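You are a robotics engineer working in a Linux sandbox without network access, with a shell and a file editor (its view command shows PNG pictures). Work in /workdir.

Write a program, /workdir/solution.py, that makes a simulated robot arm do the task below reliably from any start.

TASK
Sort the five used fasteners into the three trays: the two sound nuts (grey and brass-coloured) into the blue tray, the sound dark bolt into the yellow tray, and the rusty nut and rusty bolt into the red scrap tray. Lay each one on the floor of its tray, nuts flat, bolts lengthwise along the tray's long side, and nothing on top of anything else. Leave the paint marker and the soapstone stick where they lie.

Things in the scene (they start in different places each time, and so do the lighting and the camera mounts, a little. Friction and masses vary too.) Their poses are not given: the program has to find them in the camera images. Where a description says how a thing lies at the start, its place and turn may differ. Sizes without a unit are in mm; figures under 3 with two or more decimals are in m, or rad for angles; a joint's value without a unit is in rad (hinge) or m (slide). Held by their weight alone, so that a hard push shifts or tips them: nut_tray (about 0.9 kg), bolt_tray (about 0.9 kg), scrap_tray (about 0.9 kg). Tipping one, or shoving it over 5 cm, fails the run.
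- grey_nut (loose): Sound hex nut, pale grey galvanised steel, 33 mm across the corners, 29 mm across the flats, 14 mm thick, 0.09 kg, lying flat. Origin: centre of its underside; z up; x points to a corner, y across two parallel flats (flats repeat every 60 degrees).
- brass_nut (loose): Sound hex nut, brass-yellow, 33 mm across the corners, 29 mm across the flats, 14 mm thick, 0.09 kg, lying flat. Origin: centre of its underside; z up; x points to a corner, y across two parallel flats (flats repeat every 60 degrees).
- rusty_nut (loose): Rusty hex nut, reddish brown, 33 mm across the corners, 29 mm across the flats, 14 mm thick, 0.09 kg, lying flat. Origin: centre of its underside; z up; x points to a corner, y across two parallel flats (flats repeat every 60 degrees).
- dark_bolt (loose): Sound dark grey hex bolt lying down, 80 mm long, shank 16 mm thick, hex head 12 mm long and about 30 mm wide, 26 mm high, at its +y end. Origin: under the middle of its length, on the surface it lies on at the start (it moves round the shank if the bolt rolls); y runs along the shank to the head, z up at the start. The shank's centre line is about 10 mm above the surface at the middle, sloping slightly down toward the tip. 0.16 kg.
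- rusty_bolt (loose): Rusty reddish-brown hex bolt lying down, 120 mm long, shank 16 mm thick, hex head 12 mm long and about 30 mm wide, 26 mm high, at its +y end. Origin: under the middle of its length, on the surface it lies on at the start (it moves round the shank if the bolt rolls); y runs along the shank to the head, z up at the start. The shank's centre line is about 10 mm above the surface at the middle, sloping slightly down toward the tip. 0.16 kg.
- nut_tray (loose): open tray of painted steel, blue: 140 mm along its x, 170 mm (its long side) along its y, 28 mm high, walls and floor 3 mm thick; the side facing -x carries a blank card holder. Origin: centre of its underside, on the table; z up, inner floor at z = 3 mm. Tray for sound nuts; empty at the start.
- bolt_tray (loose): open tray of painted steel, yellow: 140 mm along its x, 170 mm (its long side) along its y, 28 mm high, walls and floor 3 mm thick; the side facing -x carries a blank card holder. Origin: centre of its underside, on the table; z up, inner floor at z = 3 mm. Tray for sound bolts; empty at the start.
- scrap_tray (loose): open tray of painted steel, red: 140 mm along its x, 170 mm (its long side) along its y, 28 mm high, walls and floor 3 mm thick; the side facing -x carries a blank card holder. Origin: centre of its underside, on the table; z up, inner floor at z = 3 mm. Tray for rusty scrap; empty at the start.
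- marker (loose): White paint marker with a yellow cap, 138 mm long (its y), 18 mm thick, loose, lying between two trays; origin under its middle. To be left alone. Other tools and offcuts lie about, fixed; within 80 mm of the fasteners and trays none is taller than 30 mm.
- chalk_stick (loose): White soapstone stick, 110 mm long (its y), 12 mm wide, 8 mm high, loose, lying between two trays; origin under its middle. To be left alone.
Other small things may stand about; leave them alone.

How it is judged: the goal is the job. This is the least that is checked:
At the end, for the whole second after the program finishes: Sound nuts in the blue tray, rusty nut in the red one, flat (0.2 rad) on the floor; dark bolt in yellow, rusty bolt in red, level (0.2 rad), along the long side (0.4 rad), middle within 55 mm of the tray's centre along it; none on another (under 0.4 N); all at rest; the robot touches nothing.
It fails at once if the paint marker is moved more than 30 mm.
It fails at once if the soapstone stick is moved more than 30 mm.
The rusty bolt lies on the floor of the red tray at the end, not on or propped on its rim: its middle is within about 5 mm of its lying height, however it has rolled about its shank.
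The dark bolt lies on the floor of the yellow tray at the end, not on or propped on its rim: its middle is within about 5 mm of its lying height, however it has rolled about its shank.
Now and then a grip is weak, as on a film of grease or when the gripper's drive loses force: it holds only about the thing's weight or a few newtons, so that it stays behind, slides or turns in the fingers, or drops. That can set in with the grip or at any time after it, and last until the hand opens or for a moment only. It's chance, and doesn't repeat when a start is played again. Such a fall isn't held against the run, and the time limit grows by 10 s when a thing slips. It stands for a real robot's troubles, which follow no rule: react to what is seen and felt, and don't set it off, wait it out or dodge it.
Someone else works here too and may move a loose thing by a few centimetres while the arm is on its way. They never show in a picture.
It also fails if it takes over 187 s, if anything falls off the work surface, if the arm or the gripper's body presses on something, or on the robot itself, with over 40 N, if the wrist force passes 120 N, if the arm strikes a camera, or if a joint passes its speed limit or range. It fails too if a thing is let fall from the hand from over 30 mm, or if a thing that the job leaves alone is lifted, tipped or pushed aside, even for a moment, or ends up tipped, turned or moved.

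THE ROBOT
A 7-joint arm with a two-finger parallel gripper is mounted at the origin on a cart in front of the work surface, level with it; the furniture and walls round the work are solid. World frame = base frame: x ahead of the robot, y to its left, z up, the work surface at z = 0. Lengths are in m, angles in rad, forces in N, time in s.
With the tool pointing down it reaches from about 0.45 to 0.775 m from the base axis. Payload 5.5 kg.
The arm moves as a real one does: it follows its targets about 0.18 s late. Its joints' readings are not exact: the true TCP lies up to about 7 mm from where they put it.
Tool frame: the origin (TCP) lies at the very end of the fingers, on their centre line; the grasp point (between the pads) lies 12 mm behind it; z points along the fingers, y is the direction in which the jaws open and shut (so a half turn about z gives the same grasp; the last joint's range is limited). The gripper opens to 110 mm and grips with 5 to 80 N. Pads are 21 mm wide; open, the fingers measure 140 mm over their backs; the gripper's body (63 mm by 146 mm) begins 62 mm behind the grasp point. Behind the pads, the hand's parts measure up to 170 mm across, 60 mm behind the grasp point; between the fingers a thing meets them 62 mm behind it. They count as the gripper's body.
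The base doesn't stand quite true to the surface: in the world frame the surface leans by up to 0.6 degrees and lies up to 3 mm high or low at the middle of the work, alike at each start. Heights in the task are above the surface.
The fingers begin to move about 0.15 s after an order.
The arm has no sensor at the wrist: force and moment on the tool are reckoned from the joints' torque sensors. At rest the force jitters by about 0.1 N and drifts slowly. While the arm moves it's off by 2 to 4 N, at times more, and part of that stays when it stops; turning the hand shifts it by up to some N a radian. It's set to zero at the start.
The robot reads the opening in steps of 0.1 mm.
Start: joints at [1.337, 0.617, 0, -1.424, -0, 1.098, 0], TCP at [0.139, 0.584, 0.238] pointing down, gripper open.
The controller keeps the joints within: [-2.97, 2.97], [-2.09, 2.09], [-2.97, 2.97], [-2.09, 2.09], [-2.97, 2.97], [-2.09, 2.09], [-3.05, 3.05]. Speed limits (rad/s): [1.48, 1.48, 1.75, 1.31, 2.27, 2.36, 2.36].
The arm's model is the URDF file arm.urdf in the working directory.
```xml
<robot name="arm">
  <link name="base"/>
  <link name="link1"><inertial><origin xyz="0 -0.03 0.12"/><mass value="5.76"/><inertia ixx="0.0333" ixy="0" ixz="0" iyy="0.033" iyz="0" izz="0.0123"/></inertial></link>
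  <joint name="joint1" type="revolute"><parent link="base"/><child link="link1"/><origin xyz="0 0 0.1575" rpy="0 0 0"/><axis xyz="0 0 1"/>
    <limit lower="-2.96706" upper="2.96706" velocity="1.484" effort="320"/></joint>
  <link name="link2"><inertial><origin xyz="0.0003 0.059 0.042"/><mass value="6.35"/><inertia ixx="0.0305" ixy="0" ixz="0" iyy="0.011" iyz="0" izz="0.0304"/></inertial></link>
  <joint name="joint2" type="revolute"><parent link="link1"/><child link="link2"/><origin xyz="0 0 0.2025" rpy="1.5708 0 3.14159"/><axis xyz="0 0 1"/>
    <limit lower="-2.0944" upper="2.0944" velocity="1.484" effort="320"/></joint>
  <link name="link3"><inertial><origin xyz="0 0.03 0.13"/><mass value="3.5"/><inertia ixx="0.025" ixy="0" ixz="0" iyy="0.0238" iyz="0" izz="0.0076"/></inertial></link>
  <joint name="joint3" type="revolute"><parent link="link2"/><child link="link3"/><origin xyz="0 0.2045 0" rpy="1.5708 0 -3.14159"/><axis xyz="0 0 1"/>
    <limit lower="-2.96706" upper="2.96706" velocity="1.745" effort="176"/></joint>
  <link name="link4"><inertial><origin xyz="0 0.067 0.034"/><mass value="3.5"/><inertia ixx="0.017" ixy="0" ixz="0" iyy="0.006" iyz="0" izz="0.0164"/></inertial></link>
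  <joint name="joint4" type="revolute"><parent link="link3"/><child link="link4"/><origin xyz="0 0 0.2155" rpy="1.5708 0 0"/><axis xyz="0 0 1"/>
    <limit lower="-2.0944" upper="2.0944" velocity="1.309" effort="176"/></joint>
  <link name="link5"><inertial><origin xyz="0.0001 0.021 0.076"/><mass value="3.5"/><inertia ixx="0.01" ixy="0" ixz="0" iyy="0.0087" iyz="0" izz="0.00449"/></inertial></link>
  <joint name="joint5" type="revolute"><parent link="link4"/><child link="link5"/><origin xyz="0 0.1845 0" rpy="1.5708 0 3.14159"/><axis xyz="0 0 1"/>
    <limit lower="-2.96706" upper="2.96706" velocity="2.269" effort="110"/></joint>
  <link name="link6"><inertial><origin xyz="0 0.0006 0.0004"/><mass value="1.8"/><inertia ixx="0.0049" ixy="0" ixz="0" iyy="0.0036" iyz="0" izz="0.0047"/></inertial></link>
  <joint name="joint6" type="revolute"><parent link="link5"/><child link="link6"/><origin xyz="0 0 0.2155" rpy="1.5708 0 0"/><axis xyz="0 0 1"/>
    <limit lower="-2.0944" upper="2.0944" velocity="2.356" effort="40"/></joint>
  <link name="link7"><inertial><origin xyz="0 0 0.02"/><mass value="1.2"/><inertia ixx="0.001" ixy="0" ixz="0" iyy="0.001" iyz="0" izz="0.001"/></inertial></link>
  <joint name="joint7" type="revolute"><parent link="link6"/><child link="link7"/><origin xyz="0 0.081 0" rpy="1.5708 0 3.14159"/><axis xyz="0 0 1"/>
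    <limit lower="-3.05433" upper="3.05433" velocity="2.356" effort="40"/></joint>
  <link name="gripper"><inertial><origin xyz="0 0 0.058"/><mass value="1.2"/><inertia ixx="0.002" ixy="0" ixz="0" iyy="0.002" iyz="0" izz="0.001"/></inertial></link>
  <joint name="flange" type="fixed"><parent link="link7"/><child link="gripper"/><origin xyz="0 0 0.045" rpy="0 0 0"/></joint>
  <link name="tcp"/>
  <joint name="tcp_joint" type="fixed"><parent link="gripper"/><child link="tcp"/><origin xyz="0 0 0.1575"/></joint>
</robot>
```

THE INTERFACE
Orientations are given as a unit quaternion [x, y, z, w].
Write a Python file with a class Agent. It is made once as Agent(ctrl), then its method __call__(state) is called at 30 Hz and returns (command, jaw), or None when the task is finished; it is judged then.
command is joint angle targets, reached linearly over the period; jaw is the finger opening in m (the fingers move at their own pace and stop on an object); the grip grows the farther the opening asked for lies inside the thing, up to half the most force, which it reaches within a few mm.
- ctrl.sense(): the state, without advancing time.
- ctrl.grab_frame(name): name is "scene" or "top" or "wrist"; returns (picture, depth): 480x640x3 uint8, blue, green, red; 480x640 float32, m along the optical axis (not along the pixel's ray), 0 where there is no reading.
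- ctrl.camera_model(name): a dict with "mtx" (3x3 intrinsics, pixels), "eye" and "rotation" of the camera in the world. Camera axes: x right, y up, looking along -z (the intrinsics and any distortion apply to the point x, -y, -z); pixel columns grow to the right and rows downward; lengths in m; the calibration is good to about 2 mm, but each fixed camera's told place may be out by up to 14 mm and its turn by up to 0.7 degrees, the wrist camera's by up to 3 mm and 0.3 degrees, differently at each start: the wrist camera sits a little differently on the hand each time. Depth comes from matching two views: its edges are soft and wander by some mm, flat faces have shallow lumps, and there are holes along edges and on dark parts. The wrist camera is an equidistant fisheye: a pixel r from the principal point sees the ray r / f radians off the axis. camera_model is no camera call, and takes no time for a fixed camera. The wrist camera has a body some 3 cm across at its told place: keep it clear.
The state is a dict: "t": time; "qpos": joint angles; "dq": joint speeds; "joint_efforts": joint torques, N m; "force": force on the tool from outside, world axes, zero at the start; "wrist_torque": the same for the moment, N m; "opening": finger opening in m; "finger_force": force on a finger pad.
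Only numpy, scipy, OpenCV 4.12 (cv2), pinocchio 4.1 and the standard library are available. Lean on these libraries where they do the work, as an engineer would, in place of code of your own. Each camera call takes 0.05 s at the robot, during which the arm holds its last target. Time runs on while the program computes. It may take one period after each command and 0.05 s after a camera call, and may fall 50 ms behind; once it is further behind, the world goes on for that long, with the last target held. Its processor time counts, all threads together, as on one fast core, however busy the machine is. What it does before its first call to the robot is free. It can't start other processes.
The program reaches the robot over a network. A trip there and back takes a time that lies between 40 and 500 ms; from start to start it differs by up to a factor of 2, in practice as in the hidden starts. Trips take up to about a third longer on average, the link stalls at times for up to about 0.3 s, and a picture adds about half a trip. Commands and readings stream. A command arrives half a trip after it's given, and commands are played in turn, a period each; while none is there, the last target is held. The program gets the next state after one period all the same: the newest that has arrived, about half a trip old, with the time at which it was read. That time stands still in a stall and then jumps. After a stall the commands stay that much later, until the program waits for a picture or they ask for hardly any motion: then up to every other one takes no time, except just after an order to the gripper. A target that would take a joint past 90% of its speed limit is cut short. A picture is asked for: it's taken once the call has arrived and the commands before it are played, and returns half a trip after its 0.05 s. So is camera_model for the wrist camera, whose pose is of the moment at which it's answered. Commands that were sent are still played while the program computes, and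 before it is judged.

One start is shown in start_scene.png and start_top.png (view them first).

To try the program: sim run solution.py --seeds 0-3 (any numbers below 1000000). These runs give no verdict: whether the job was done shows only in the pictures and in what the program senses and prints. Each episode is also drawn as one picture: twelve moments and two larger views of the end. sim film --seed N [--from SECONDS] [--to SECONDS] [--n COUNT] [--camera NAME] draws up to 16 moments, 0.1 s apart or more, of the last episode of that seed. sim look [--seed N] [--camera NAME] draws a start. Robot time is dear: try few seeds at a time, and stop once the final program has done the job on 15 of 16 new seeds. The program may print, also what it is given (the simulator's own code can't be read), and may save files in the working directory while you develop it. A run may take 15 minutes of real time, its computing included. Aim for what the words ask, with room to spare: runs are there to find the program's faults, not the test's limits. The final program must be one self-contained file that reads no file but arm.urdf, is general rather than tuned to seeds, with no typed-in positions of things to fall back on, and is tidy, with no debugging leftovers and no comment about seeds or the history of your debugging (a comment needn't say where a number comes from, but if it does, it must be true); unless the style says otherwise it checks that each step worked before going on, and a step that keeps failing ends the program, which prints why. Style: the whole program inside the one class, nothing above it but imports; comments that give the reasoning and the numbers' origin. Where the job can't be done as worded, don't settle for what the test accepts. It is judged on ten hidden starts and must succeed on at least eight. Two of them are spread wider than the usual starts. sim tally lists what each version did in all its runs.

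View /workdir/start_scene.png

View /workdir/start_top.png

```bash
cd /workdir; ls -la; sim --help; sim run --help; sim look --help; sim film --help; nproc; python3 -V
```

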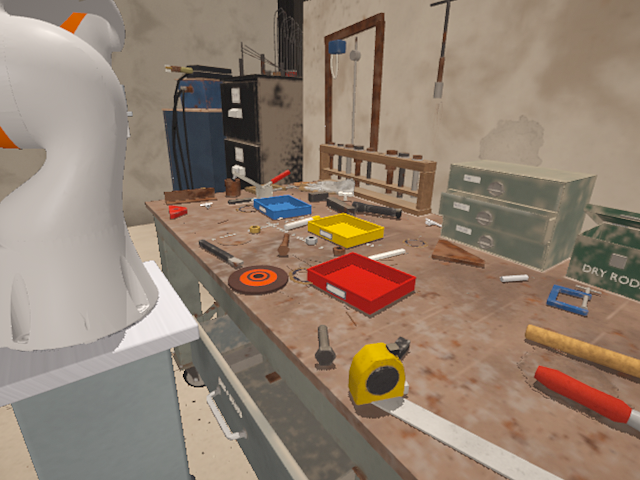

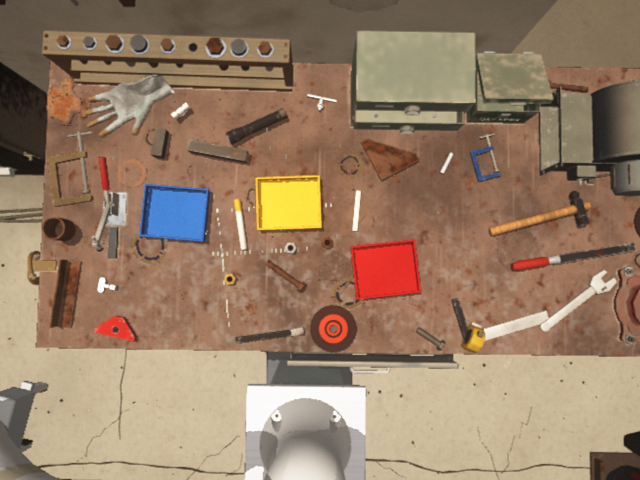

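```text
total 848
drwxr-xr-x  3 agent agent   4096 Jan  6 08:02 .
drwxr-xr-x 23 root  root    4096 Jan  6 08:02 ..
-rw-r--r--  1 agent agent   3287 Jan  1  1970 arm.urdf
drwxr-xr-x  2 agent agent   4096 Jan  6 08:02 pics
-rw-r--r--  1 agent agent 407963 Jan  1  1970 start_scene.png
-rw-r--r--  1 agent agent 442032 Jan  1  1970 start_top.png
usage: sim [-h] {run,look,film,tally} ...

positional arguments:
  {run,look,film,tally}

options:
  -h, --help            show this help message and exit
usage: sim run [-h] [--seeds SEEDS] [--film] program

positional arguments:
  program

options:
  -h, --help     show this help message and exit
  --seeds SEEDS
  --film
usage: sim look [-h] [--seed SEED] [--camera CAMERA]

options:
  -h, --help       show this help message and exit
  --seed SEED
  --camera CAMERA
usage: sim film [-h] [--seed SEED] [--from START] [--to STOP] [--n N]
                [--camera CAMERA]

options:
  -h, --help       show this help message and exit
  --seed SEED
  --from START
  --to STOP
  --n N
  --camera CAMERA
4
Python 3.13.15
```

```bash
cd /workdir; for s in 0 1 2 3 4 5; do sim look --seed $s --camera top; done; sim look --seed 0 --camera wrist; ls pics; sim tally; python3 -c "import matplotlib" ; pip list 2>/dev/null
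```

```text
picture: /workdir/pics/look_1.png
picture: /workdir/pics/look_2.png
picture: /workdir/pics/look_3.png
picture: /workdir/pics/look_4.png
picture: /workdir/pics/look_5.png
picture: /workdir/pics/look_6.png
picture: /workdir/pics/look_7.png
look_1.png
look_2.png
look_3.png
look_4.png
look_5.png
look_6.png
look_7.png
no runs yet
Traceback (most recent call last):
  File "<string>", line 1, in <module>
    import matplotlib
ModuleNotFoundError: No module named 'matplotlib'
```

```bash
cd /workdir; python3 -c "
import cv2,numpy as np
im=[cv2.imread(f'pics/look_{i}.png') for i in range(1,7)]
print(im[0].shape)
cv2.imwrite('m.png',np.vstack([np.hstack(im[0:2]),np.hstack(im[2:4]),np.hstack(im[4:6])]))"
```

View /workdir/m.png

View /workdir/pics/look_7.png

```text
(480, 640, 3)
```

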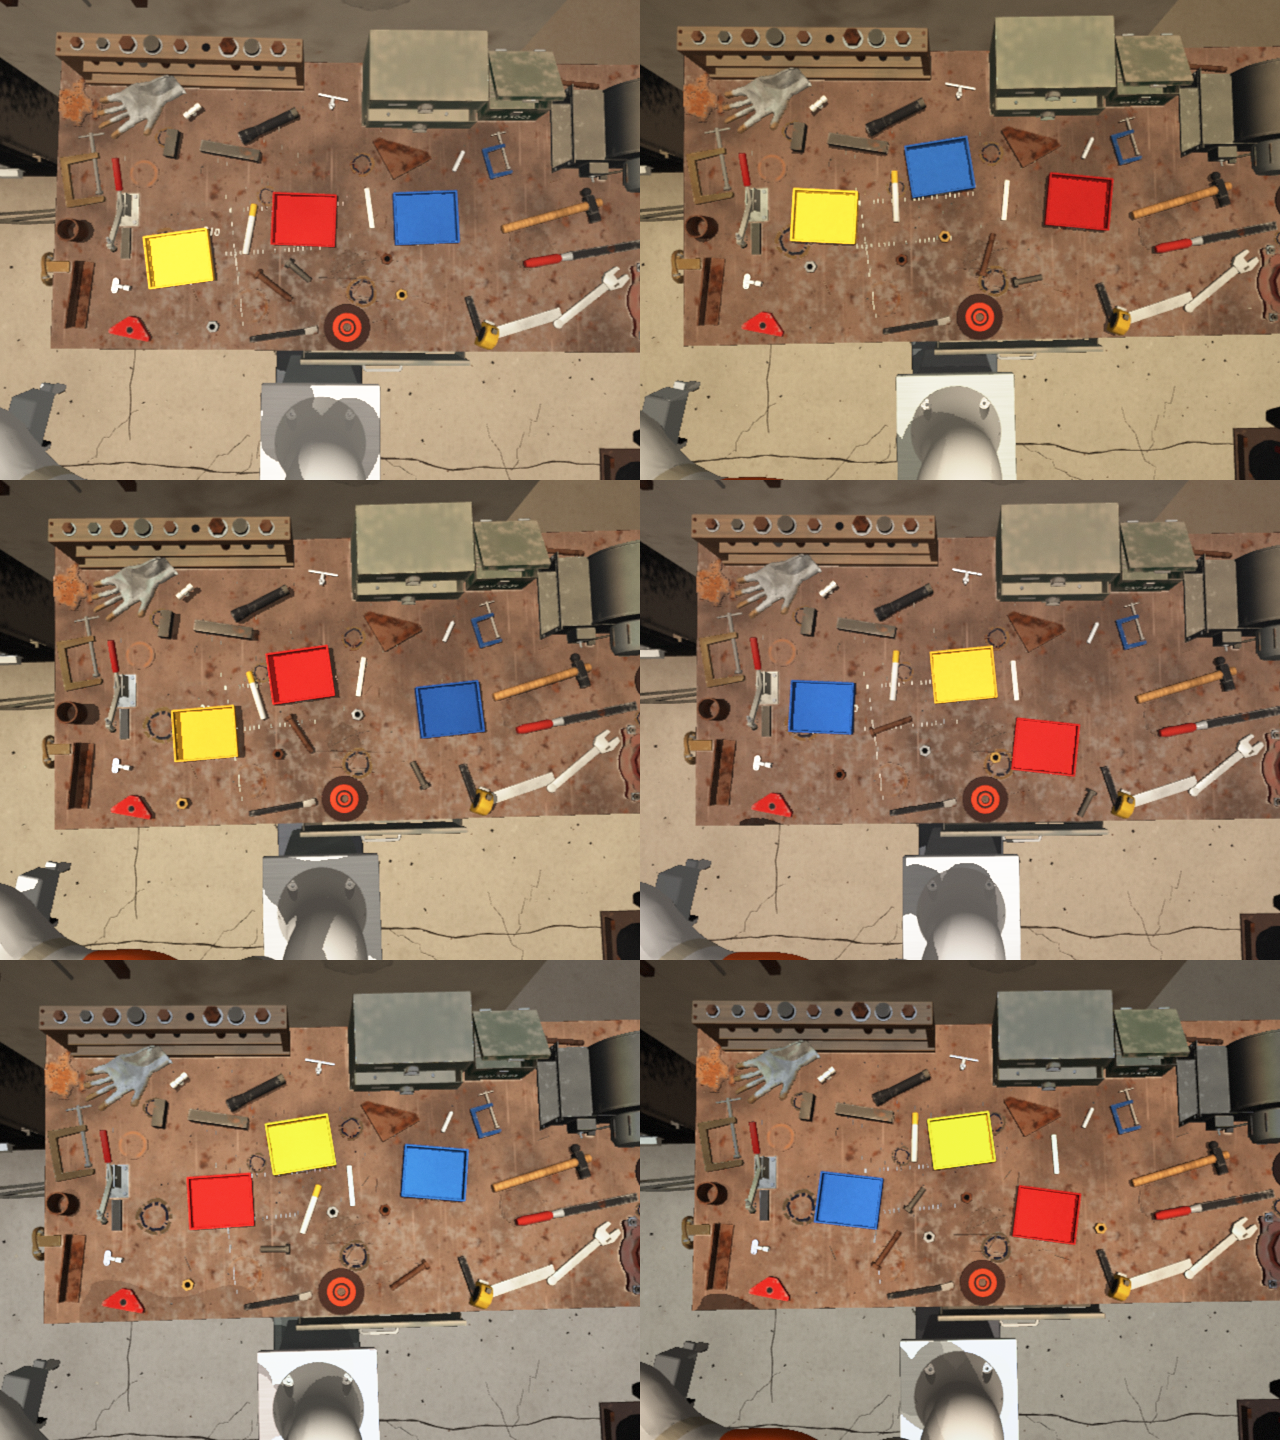

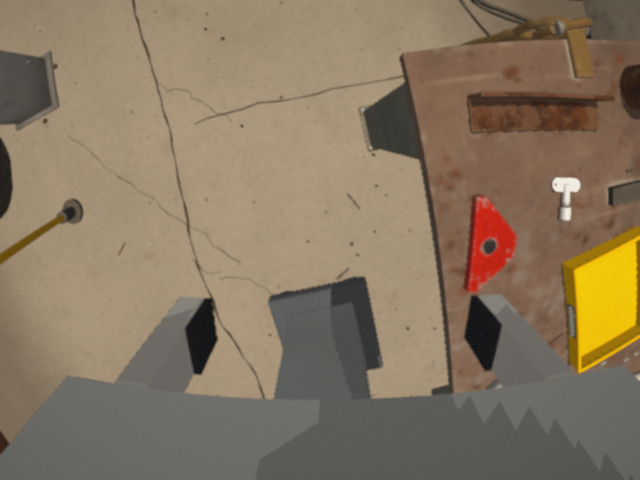

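```bash
mkdir -p /workdir/dev /workdir/data; cd /workdir; cat > dev/probe0.py <<'E'
import numpy as np, pickle, time, os
class Agent:
    def __init__(s, ctrl):
        s.c=ctrl
        d={}
        st=ctrl.sense(); print(st)
        for n in ['top','top','scene','wrist']:
            f=ctrl.grab_frame(n); m=ctrl.camera_model(n)
            d.setdefault(n,[]).append((f,m)); print(n,m,ctrl.sense()['t'])
        d['st']=st
        i=len([x for x in os.listdir('data') if x.startswith('p0_')])
        pickle.dump(d,open(f'data/p0_{i}_{os.getpid()}.pkl','wb'))
        print(os.getcwd(),os.environ)
    def __call__(s,st): return None
E
sed -i 's/,os.environ//' dev/probe0.py; sim run dev/probe0.py --seeds 0-1; ls data
```

```text
seed 0: ran (2.38 s)
  peaks (forces smoothed over 0.04 s; joint_speed as a share of its limit): {'wrist_N': 0.04, 'joint_speed': 0.0}
  printed:
    {'t': 0.0, 'qpos': array([ 1.33697720e+00,  6.17287406e-01,  4.37310573e-05, -1.42439090e+00,
            2.57070531e-08,  1.09824039e+00,  4.31249283e-05]), 'dq': array([-0.00109532, -0.00042382, -0.00054733, -0.00026716,  0.00024891,
            0.00083745,  0.00027939]), 'joint_efforts': array([ 1.71518641e-01, -5.99406481e+01, -3.86837766e-01,  2.48892342e+01,
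           -6.23455116e-01, -3.98148512e-02,  8.70479209e-03]), 'force': array([0., 0., 0.]), 'wrist_torque': array([-0.00155031, -0.0010028 , -0.00233191]), 'finger_force': 0.0, 'opening': 0.11046600000000001}
    top {'mtx': array([[494.60968427,   0.        , 316.99882867],
           [  0.        , 494.60968427, 242.21998913],
           [  0.        ,   0.        ,   1.        ]]), 'eye': array([0.45787905, 0.01944728, 1.35292695]), 'rotation': array([-0.01952282,  0.02336885,  0.7077835 , -0.70577282])} 0.1833
    top {'mtx': array([[494.60968427,   0.        , 316.99882867],
           [  0.        , 494.60968427, 242.21998913],
           [  0.        ,   0.        ,   1.        ]]), 'eye': array([0.45787905, 0.01944728, 1.35292695]), 'rotation': array([-0.01952282,  0.02336885,  0.7077835 , -0.70577282])} 0.4167
    scene {'mtx': array([[358.39520365,   0.        , 321.09968637],
           [  0.        , 358.39520365, 239.14240442],
           [  0.        ,   0.        ,   1.        ]]), 'eye': array([ 0.01772641, -0.72030019,  0.34491848]), 'rotation': array([ 0.55345935, -0.165576  , -0.2602753 ,  0.7736434 ])} 0.6583
    wrist {'mtx': array([[371.64829954,   0.        , 325.41165141],
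           [  0.        , 371.64829954, 241.19215088],
           [  0.        ,   0.        ,   1.        ]]), 'eye': array([0.1492929 , 0.65818626, 0.37576283]), 'rotation': array([-0.14559765,  0.01744994, -0.11573813,  0.9823958 ])} 1.025
    /workdir
seed 1: ran (3.09 s)
  peaks (forces smoothed over 0.04 s; joint_speed as a share of its limit): {'wrist_N': 0.04, 'joint_speed': 0.0}
  printed:
    {'t': 0.0, 'qpos': array([ 1.33700488e+00,  6.17312767e-01,  5.13845520e-06, -1.42441845e+00,
            7.84301878e-06,  1.09831359e+00, -1.15729823e-05]), 'dq': array([-9.60776085e-04, -8.21284928e-05,  1.20804931e-03,  5.28794944e-04,
            3.64407467e-04,  1.39066240e-04,  5.42988183e-04]), 'joint_efforts': array([ 1.72790566e-01, -5.99311837e+01, -3.82287919e-01,  2.49005004e+01,
           -6.15024414e-01, -3.61798867e-02,  8.55660618e-03]), 'force': array([0., 0., 0.]), 'wrist_torque': array([ 0.00230115, -0.00526493,  0.00155768]), 'finger_force': 0.0, 'opening': 0.11046600000000001}
    top {'mtx': array([[494.60968427,   0.        , 316.99882867],
           [  0.        , 494.60968427, 242.21998913],
           [  0.        ,   0.        ,   1.        ]]), 'eye': array([0.44778328, 0.01172784, 1.34210513]), 'rotation': array([-0.011111  ,  0.01493191,  0.71364551, -0.70025971])} 0.2833
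    top {'mtx': array([[494.60968427,   0.        , 316.99882867],
           [  0.        , 494.60968427, 242.21998913],
           [  0.        ,   0.        ,   1.        ]]), 'eye': array([0.44778328, 0.01172784, 1.34210513]), 'rotation': array([-0.011111  ,  0.01493191,  0.71364551, -0.70025971])} 0.675
    scene {'mtx': array([[358.39520365,   0.        , 321.09968637],
           [  0.        , 358.39520365, 239.14240442],
           [  0.        ,   0.        ,   1.        ]]), 'eye': array([ 0.03736873, -0.69960115,  0.33987303]), 'rotation': array([ 0.5486685 , -0.17771055, -0.25137878,  0.77729695])} 1.0667
    wrist {'mtx': array([[371.64829954,   0.        , 325.41165141],
           [  0.        , 371.64829954, 241.19215088],
           [  0.        ,   0.        ,   1.        ]]), 'eye': array([0.1492948 , 0.65818581, 0.37576599]), 'rotation': array([-0.14559755,  0.01744992, -0.11573818,  0.98239581])} 1.6833
    /workdir
2 run
p0_0_1012.pkl
p0_1_1011.pkl
```

```bash
cd /workdir; cat > dev/v0.py <<'E'
import numpy as np,cv2,pickle,glob,pinocchio as pin
from scipy.spatial.transform import Rotation as R
np.set_printoptions(precision=4,suppress=True)
m=pin.buildModelFromUrdf('arm.urdf');dd=m.createData()
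out=[]
for f in sorted(glob.glob('data/p0_*')):
    d=pickle.load(open(f,'rb'))
    pin.framesForwardKinematics(m,dd,d['st']['qpos']);T=dd.oMf[m.getFrameId('tcp')]
    c=d['wrist'][0][1]
    print(T, T.rotation.T@(c['eye']-T.translation), T.rotation.T@R.from_quat(c['rotation']).as_matrix())
    (im,z),c=d['top'][0]
    z2=d['top'][1][0][1]
    K=c['mtx'];v,u=np.mgrid[:480,:640]
    P=np.stack([(u-K[0,2])/K[0,0]*z,-(v-K[1,2])/K[1,1]*z,-z],-1)@R.from_quat(c['rotation']).as_matrix().T+c['eye']
    h=P[...,2]
    print(np.std((z-z2)[200:300,200:400][((z>0)&(z2>0))[200:300,200:400]]), np.median(h[200:340,150:450]))
    hv=cv2.applyColorMap(np.clip((h+0.02)/0.06*255,0,255).astype(np.uint8),cv2.COLORMAP_TURBO);hv[z==0]=0
    out.append(np.hstack([cv2.resize(x[130:370,110:510],None,fx=2.2,fy=2.2,interpolation=cv2.INTER_NEAREST) for x in (im,hv)]))
    for p in [(325,212),(294,402),(258,387),(350,250),(350,500),(150,100)]: print(p,P[p])
cv2.imwrite('m.png',np.vstack(out))
E
python3 dev/v0.py
```

View /workdir/m.png

```text
  R =
  -0.231702   -0.972787 0.000360605
  -0.972785    0.231702  0.00163217
 -0.0016713 2.73848e-05   -0.999999
  p = 0.139004 0.583725 0.237519
 [-0.075   0.0072 -0.1381] [[ 0.0008 -0.9565 -0.2917]
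 [-1.     -0.0006 -0.0008]
 [ 0.0006  0.2917 -0.9565]]
0.0042360364 0.00788990947279622
(325, 212) [0.3181 0.2931 0.0196]
(294, 402) [ 0.399  -0.2155  0.0217]
(258, 387) [ 0.4957 -0.1765  0.0206]
(350, 250) [0.4579 0.0194 1.3529]
(350, 500) [0.4579 0.0194 1.3529]
(150, 100) [0.7969 0.6108 0.0011]
  R =
  -0.231656   -0.972798 0.000346356
  -0.972797    0.231656  0.00150593
 -0.0015452 1.19231e-05   -0.999999
  p = 0.138999 0.583688 0.237494
 [-0.0751  0.0072 -0.1382] [[ 0.0009 -0.9565 -0.2916]
 [-1.     -0.0006 -0.0008]
 [ 0.0006  0.2916 -0.9565]]
0.0040743393 -0.002980400517670012
(325, 212) [0.2794 0.291  0.0011]
(294, 402) [ 0.3522 -0.2244 -0.0056]
(258, 387) [ 0.4508 -0.1867 -0.0104]
(350, 250) [ 0.0611  0.3017 -0.8429]
(350, 500) [ 0.0384 -0.7974 -0.8474]
(150, 100) [0.7598 0.5906 0.0011]
```

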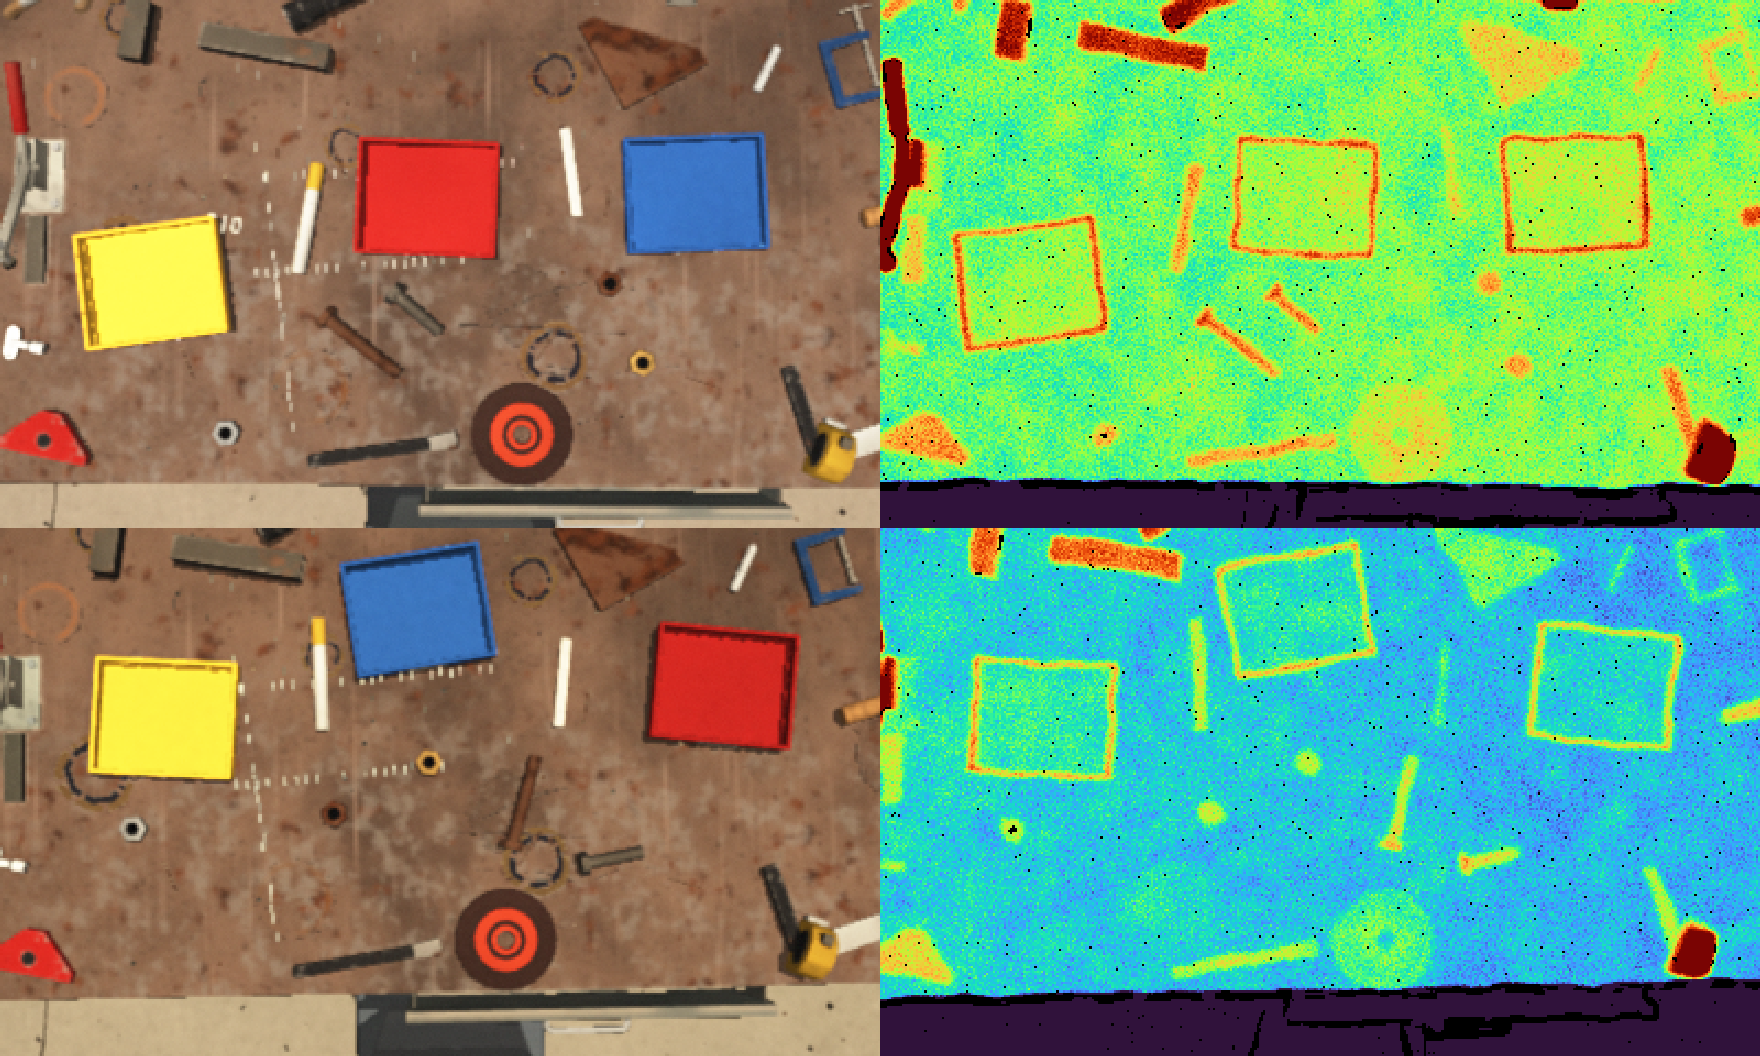

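```bash
cd /workdir; cat > dev/probe1.py <<'E'
import numpy as np, pickle, time, os, cv2, pinocchio as pin
from scipy.spatial.transform import Rotation as R
np.set_printoptions(precision=4,suppress=True,linewidth=200)
class Agent:
    def __init__(s, ctrl):
        s.c=ctrl; s.m=pin.buildModelFromUrdf('arm.urdf'); s.d=s.m.createData(); s.f=s.m.getFrameId('tcp')
        s.st=ctrl.sense(); s.q=s.st['qpos'].copy(); s.jaw=0.11; s.g=s.run(); s.log=[]; s.fr=[]
    def fk(s,q):
        pin.framesForwardKinematics(s.m,s.d,q); return s.d.oMf[s.f].copy()
    def ik(s,p,yaw,q):
        Rt=R.from_euler('z',yaw).as_matrix()@np.diag([-1,1,-1.]); q=q.copy()
        for _ in range(50):
            T=s.fk(q); e=np.r_[p-T.translation,pin.log3(Rt@T.rotation.T)]
            if np.abs(e).max()<1e-6: break
            J=pin.computeFrameJacobian(s.m,s.d,q,s.f,pin.LOCAL_WORLD_ALIGNED); J[:,2]=0
            q+=np.clip(J.T@np.linalg.solve(J@J.T+1e-5*np.eye(6),e),-.3,.3)
        return q
    def go(s,p,yaw,T=None):
        q0=s.q.copy(); q1=s.ik(np.array(p),yaw,q0); T=T or max(0.6,np.abs(q1-q0).max()*1.875/1.0); n=int(T*30)
        for i in range(1,n+1):
            u=i/n; s.q=q0+(q1-q0)*(10*u**3-15*u**4+6*u**5); yield
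    def wait(s,T):
        for _ in range(int(T*30)): yield
    def snap(s,tag):
        yield from s.wait(0.6)
        f=s.c.grab_frame('wrist'); m=s.c.camera_model('wrist'); st=s.c.sense(); T=s.fk(st['qpos'])
        print(tag,st['t'],T.translation,T.rotation.T@(m['eye']-T.translation),R.from_matrix(T.rotation.T@R.from_quat(m['rotation']).as_matrix()).as_rotvec(),st['force'],st['qpos']-s.q,st['opening'])
        s.fr.append((tag,f,m,st))
    def run(s):
        top=(s.c.grab_frame('top'),s.c.camera_model('top'))
        yield from s.go([0.45,0.2,0.2],0); yield from s.snap('high')
        s.jaw=0.05
        yield from s.go([0.44,0.1,0.1],0); yield from s.snap('bolts')
        yield from s.go([0.44,0.1,0.06],0); yield from s.snap('boltslow')
        yield from s.go([0.49,-0.176,0.1],0); yield from s.snap('rn')
        yield from s.go([0.49,-0.176,0.06],0); yield from s.snap('rnlow')
        yield from s.go([0.49,-0.176,0.06],1.5); yield from s.snap('rnlow90')
        yield from s.go([0.49,-0.176,0.06],-1.5); yield from s.snap('rnlow-90')
        yield from s.go([0.49,-0.176,0.06],0)
        yield from s.go([0.40,-0.215,0.06],0); yield from s.snap('bn')
        s.jaw=0.0
        yield from s.go([0.46,-0.08,0.06],0); yield from s.snap('closed')
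        yield from s.go([0.46,-0.08,0.012],0); yield from s.snap('closedlow')
        f0=s.st['force'].copy()
        for z in np.arange(0.011,-0.012,-0.001):
            yield from s.go([0.46,-0.08,z],0,0.1); yield from s.wait(0.5)
            print(round(z,4),s.fk(s.st['qpos']).translation,s.st['force']-f0)
            if (s.st['force']-f0)[2]>20: break
        yield from s.snap('touch')
        yield from s.go([0.46,-0.08,0.08],0); s.jaw=0.05
        yield from s.go([0.58,0.04,0.08],0); yield from s.snap('tray')
        yield from s.go([0.33,0.293,0.06],0); yield from s.snap('gn')
        pickle.dump((top,s.fr,s.log),open('data/p1.pkl','wb'))
    def __call__(s,st):
        s.st=st; s.log.append((st,s.q.copy(),s.jaw))
        try: next(s.g)
        except StopIteration: return None
        return s.q,s.jaw
E
sim run dev/probe1.py --seeds 0
cat > dev/v1.py <<'E'
import numpy as np,cv2,pickle
top,fr,log=pickle.load(open('data/p1.pkl','rb'))
o=[]
for tag,(im,z),m,st in fr:
    zv=cv2.applyColorMap(np.clip((z-0.08)/0.25*255,0,255).astype(np.uint8),cv2.COLORMAP_TURBO);zv[z==0]=0
    o.append(np.hstack([im,zv]))
cv2.imwrite('m.png',np.vstack([o[i] for i in (1,2,4)]))
cv2.imwrite('m2.png',np.vstack([o[i] for i in (8,10,11)]))
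E
python3 dev/v1.py
```

View /workdir/m.png

View /workdir/m2.png

```text
seed 0: ran (42.74 s, 0.07 s of it while the program computed)
  peaks (forces smoothed over 0.04 s; joint_speed as a share of its limit): {'wrist_N': 49.52, 'joint_speed': 0.68}
  printed:
    high 2.85 [0.45 0.2  0.2 ] [-0.0751  0.0073 -0.1381] [ 2.0628 -2.0613 -0.3066] [ 2.7284 -3.0625 -1.9309] [-0. -0. -0. -0. -0. -0.  0.] 0.11001000000000001
    bolts 4.4167 [0.44 0.1  0.1 ] [-0.0751  0.0072 -0.1381] [ 2.0628 -2.0612 -0.3066] [ 3.4646 -3.6058 -0.0425] [ 0. -0.  0.  0. -0.  0. -0.] 0.050046
    boltslow 5.9833 [0.44 0.1  0.06] [-0.0751  0.0072 -0.1381] [ 2.0628 -2.0612 -0.3066] [ 3.3577 -4.8593  0.2165] [-0.  0.  0.  0. -0.  0. -0.] 0.050046
    rn 7.9833 [ 0.49  -0.176  0.1  ] [-0.0751  0.0073 -0.1381] [ 2.0627 -2.0614 -0.3066] [ 5.2078 -3.9704 -1.6111] [-0.     -0.     -0.     -0.      0.      0.      0.0001] 0.050046
    rnlow 9.55 [ 0.49  -0.176  0.06 ] [-0.075   0.0073 -0.1381] [ 2.0627 -2.0613 -0.3067] [ 3.0284 -4.8434  0.5571] [ 0.  0. -0.  0.  0. -0.  0.] 0.050046
    rnlow90 13.325 [ 0.49  -0.176  0.06 ] [-0.075   0.0072 -0.1381] [ 2.0629 -2.0612 -0.3067] [-1.3025  1.2446  0.3216] [ 0.  0.  0. -0. -0.  0. -0.] 0.050046
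    rnlow-90 19.8917 [ 0.49  -0.176  0.06 ] [-0.0751  0.0073 -0.1381] [ 2.0628 -2.0613 -0.3066] [ -0.2748 -10.3693  -0.0595] [ 0.  0.  0. -0.  0. -0. -0.] 0.050046
    bn 24.2583 [ 0.4   -0.215  0.06 ] [-0.075   0.0072 -0.1381] [ 2.0629 -2.0611 -0.3066] [ 4.3089 -5.5772 -1.273 ] [ 0.0001 -0.      0.      0.     -0.      0.     -0.    ] 0.050046
    closed 25.8333 [ 0.46 -0.08  0.06] [-0.0751  0.0072 -0.1381] [ 2.0628 -2.0613 -0.3066] [ 3.4071 -5.2715 -0.3964] [ 0.  0. -0. -0. -0. -0.  0.] 0.000456
    closedlow 27.5417 [ 0.46  -0.08   0.012] [-0.0751  0.0072 -0.1381] [ 2.0629 -2.0612 -0.3066] [ 3.7366 -5.4233 -0.3901] [ 0.  0. -0. -0. -0.  0. -0.] 0.000456
    0.011 [ 0.46  -0.08   0.011] [-0.4898  0.8628  0.2984]
    0.01 [ 0.46 -0.08  0.01] [0.3136 0.9939 0.1417]
    0.009 [ 0.46  -0.08   0.009] [0.2829 0.7392 0.2279]
    0.008 [ 0.46  -0.08   0.008] [ 0.5309  1.2091 -0.3127]
    0.007 [ 0.46  -0.08   0.007] [ 1.1129  1.1838 -0.0251]
    0.006 [ 0.46  -0.08   0.006] [0.9527 0.8909 0.7742]
    0.005 [ 0.46  -0.08   0.005] [0.5862 0.9338 0.8898]
    0.004 [ 0.46  -0.08   0.004] [0.4727 1.0324 1.1378]
    0.003 [ 0.46  -0.08   0.003] [-0.3361  0.8168  2.0367]
    0.002 [ 0.46  -0.08   0.002] [0.1491 1.1935 1.6273]
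    0.001 [ 0.46  -0.08   0.001] [0.0418 0.5331 2.1209]
    -0.0 [ 0.46 -0.08  0.  ] [0.1344 0.8876 2.7549]
    -0.001 [ 0.46  -0.08  -0.001] [0.0601 0.8989 1.9282]
    -0.002 [ 0.46   -0.08   -0.0014] [-10.6953   2.5854  49.1415]
    touch 36.9083 [ 0.46   -0.08   -0.0014] [-0.0751  0.0072 -0.1381] [ 2.0629 -2.0612 -0.3066] [-7.2953 -2.9264 49.67  ] [ 0.     -0.0013  0.      0.0001 -0.      0.0018 -0.    ] 0.000456
    tray 39.15 [0.58   0.0399 0.08  ] [-0.0751  0.0073 -0.1381] [ 2.0627 -2.0613 -0.3066] [ 3.2665 -4.3917 -1.2884] [-0.0001 -0.     -0.      0.     -0.      0.      0.    ] 0.050046
    gn 41.3167 [0.33  0.293 0.06 ] [-0.075   0.0073 -0.1381] [ 2.0628 -2.0613 -0.3067] [ 3.777  -3.3595  0.1503] [-0. -0. -0.  0.  0. -0. -0.] 0.050046
seed 0 drawn, picture: /workdir/pics/film_3_0.png
1 run
```

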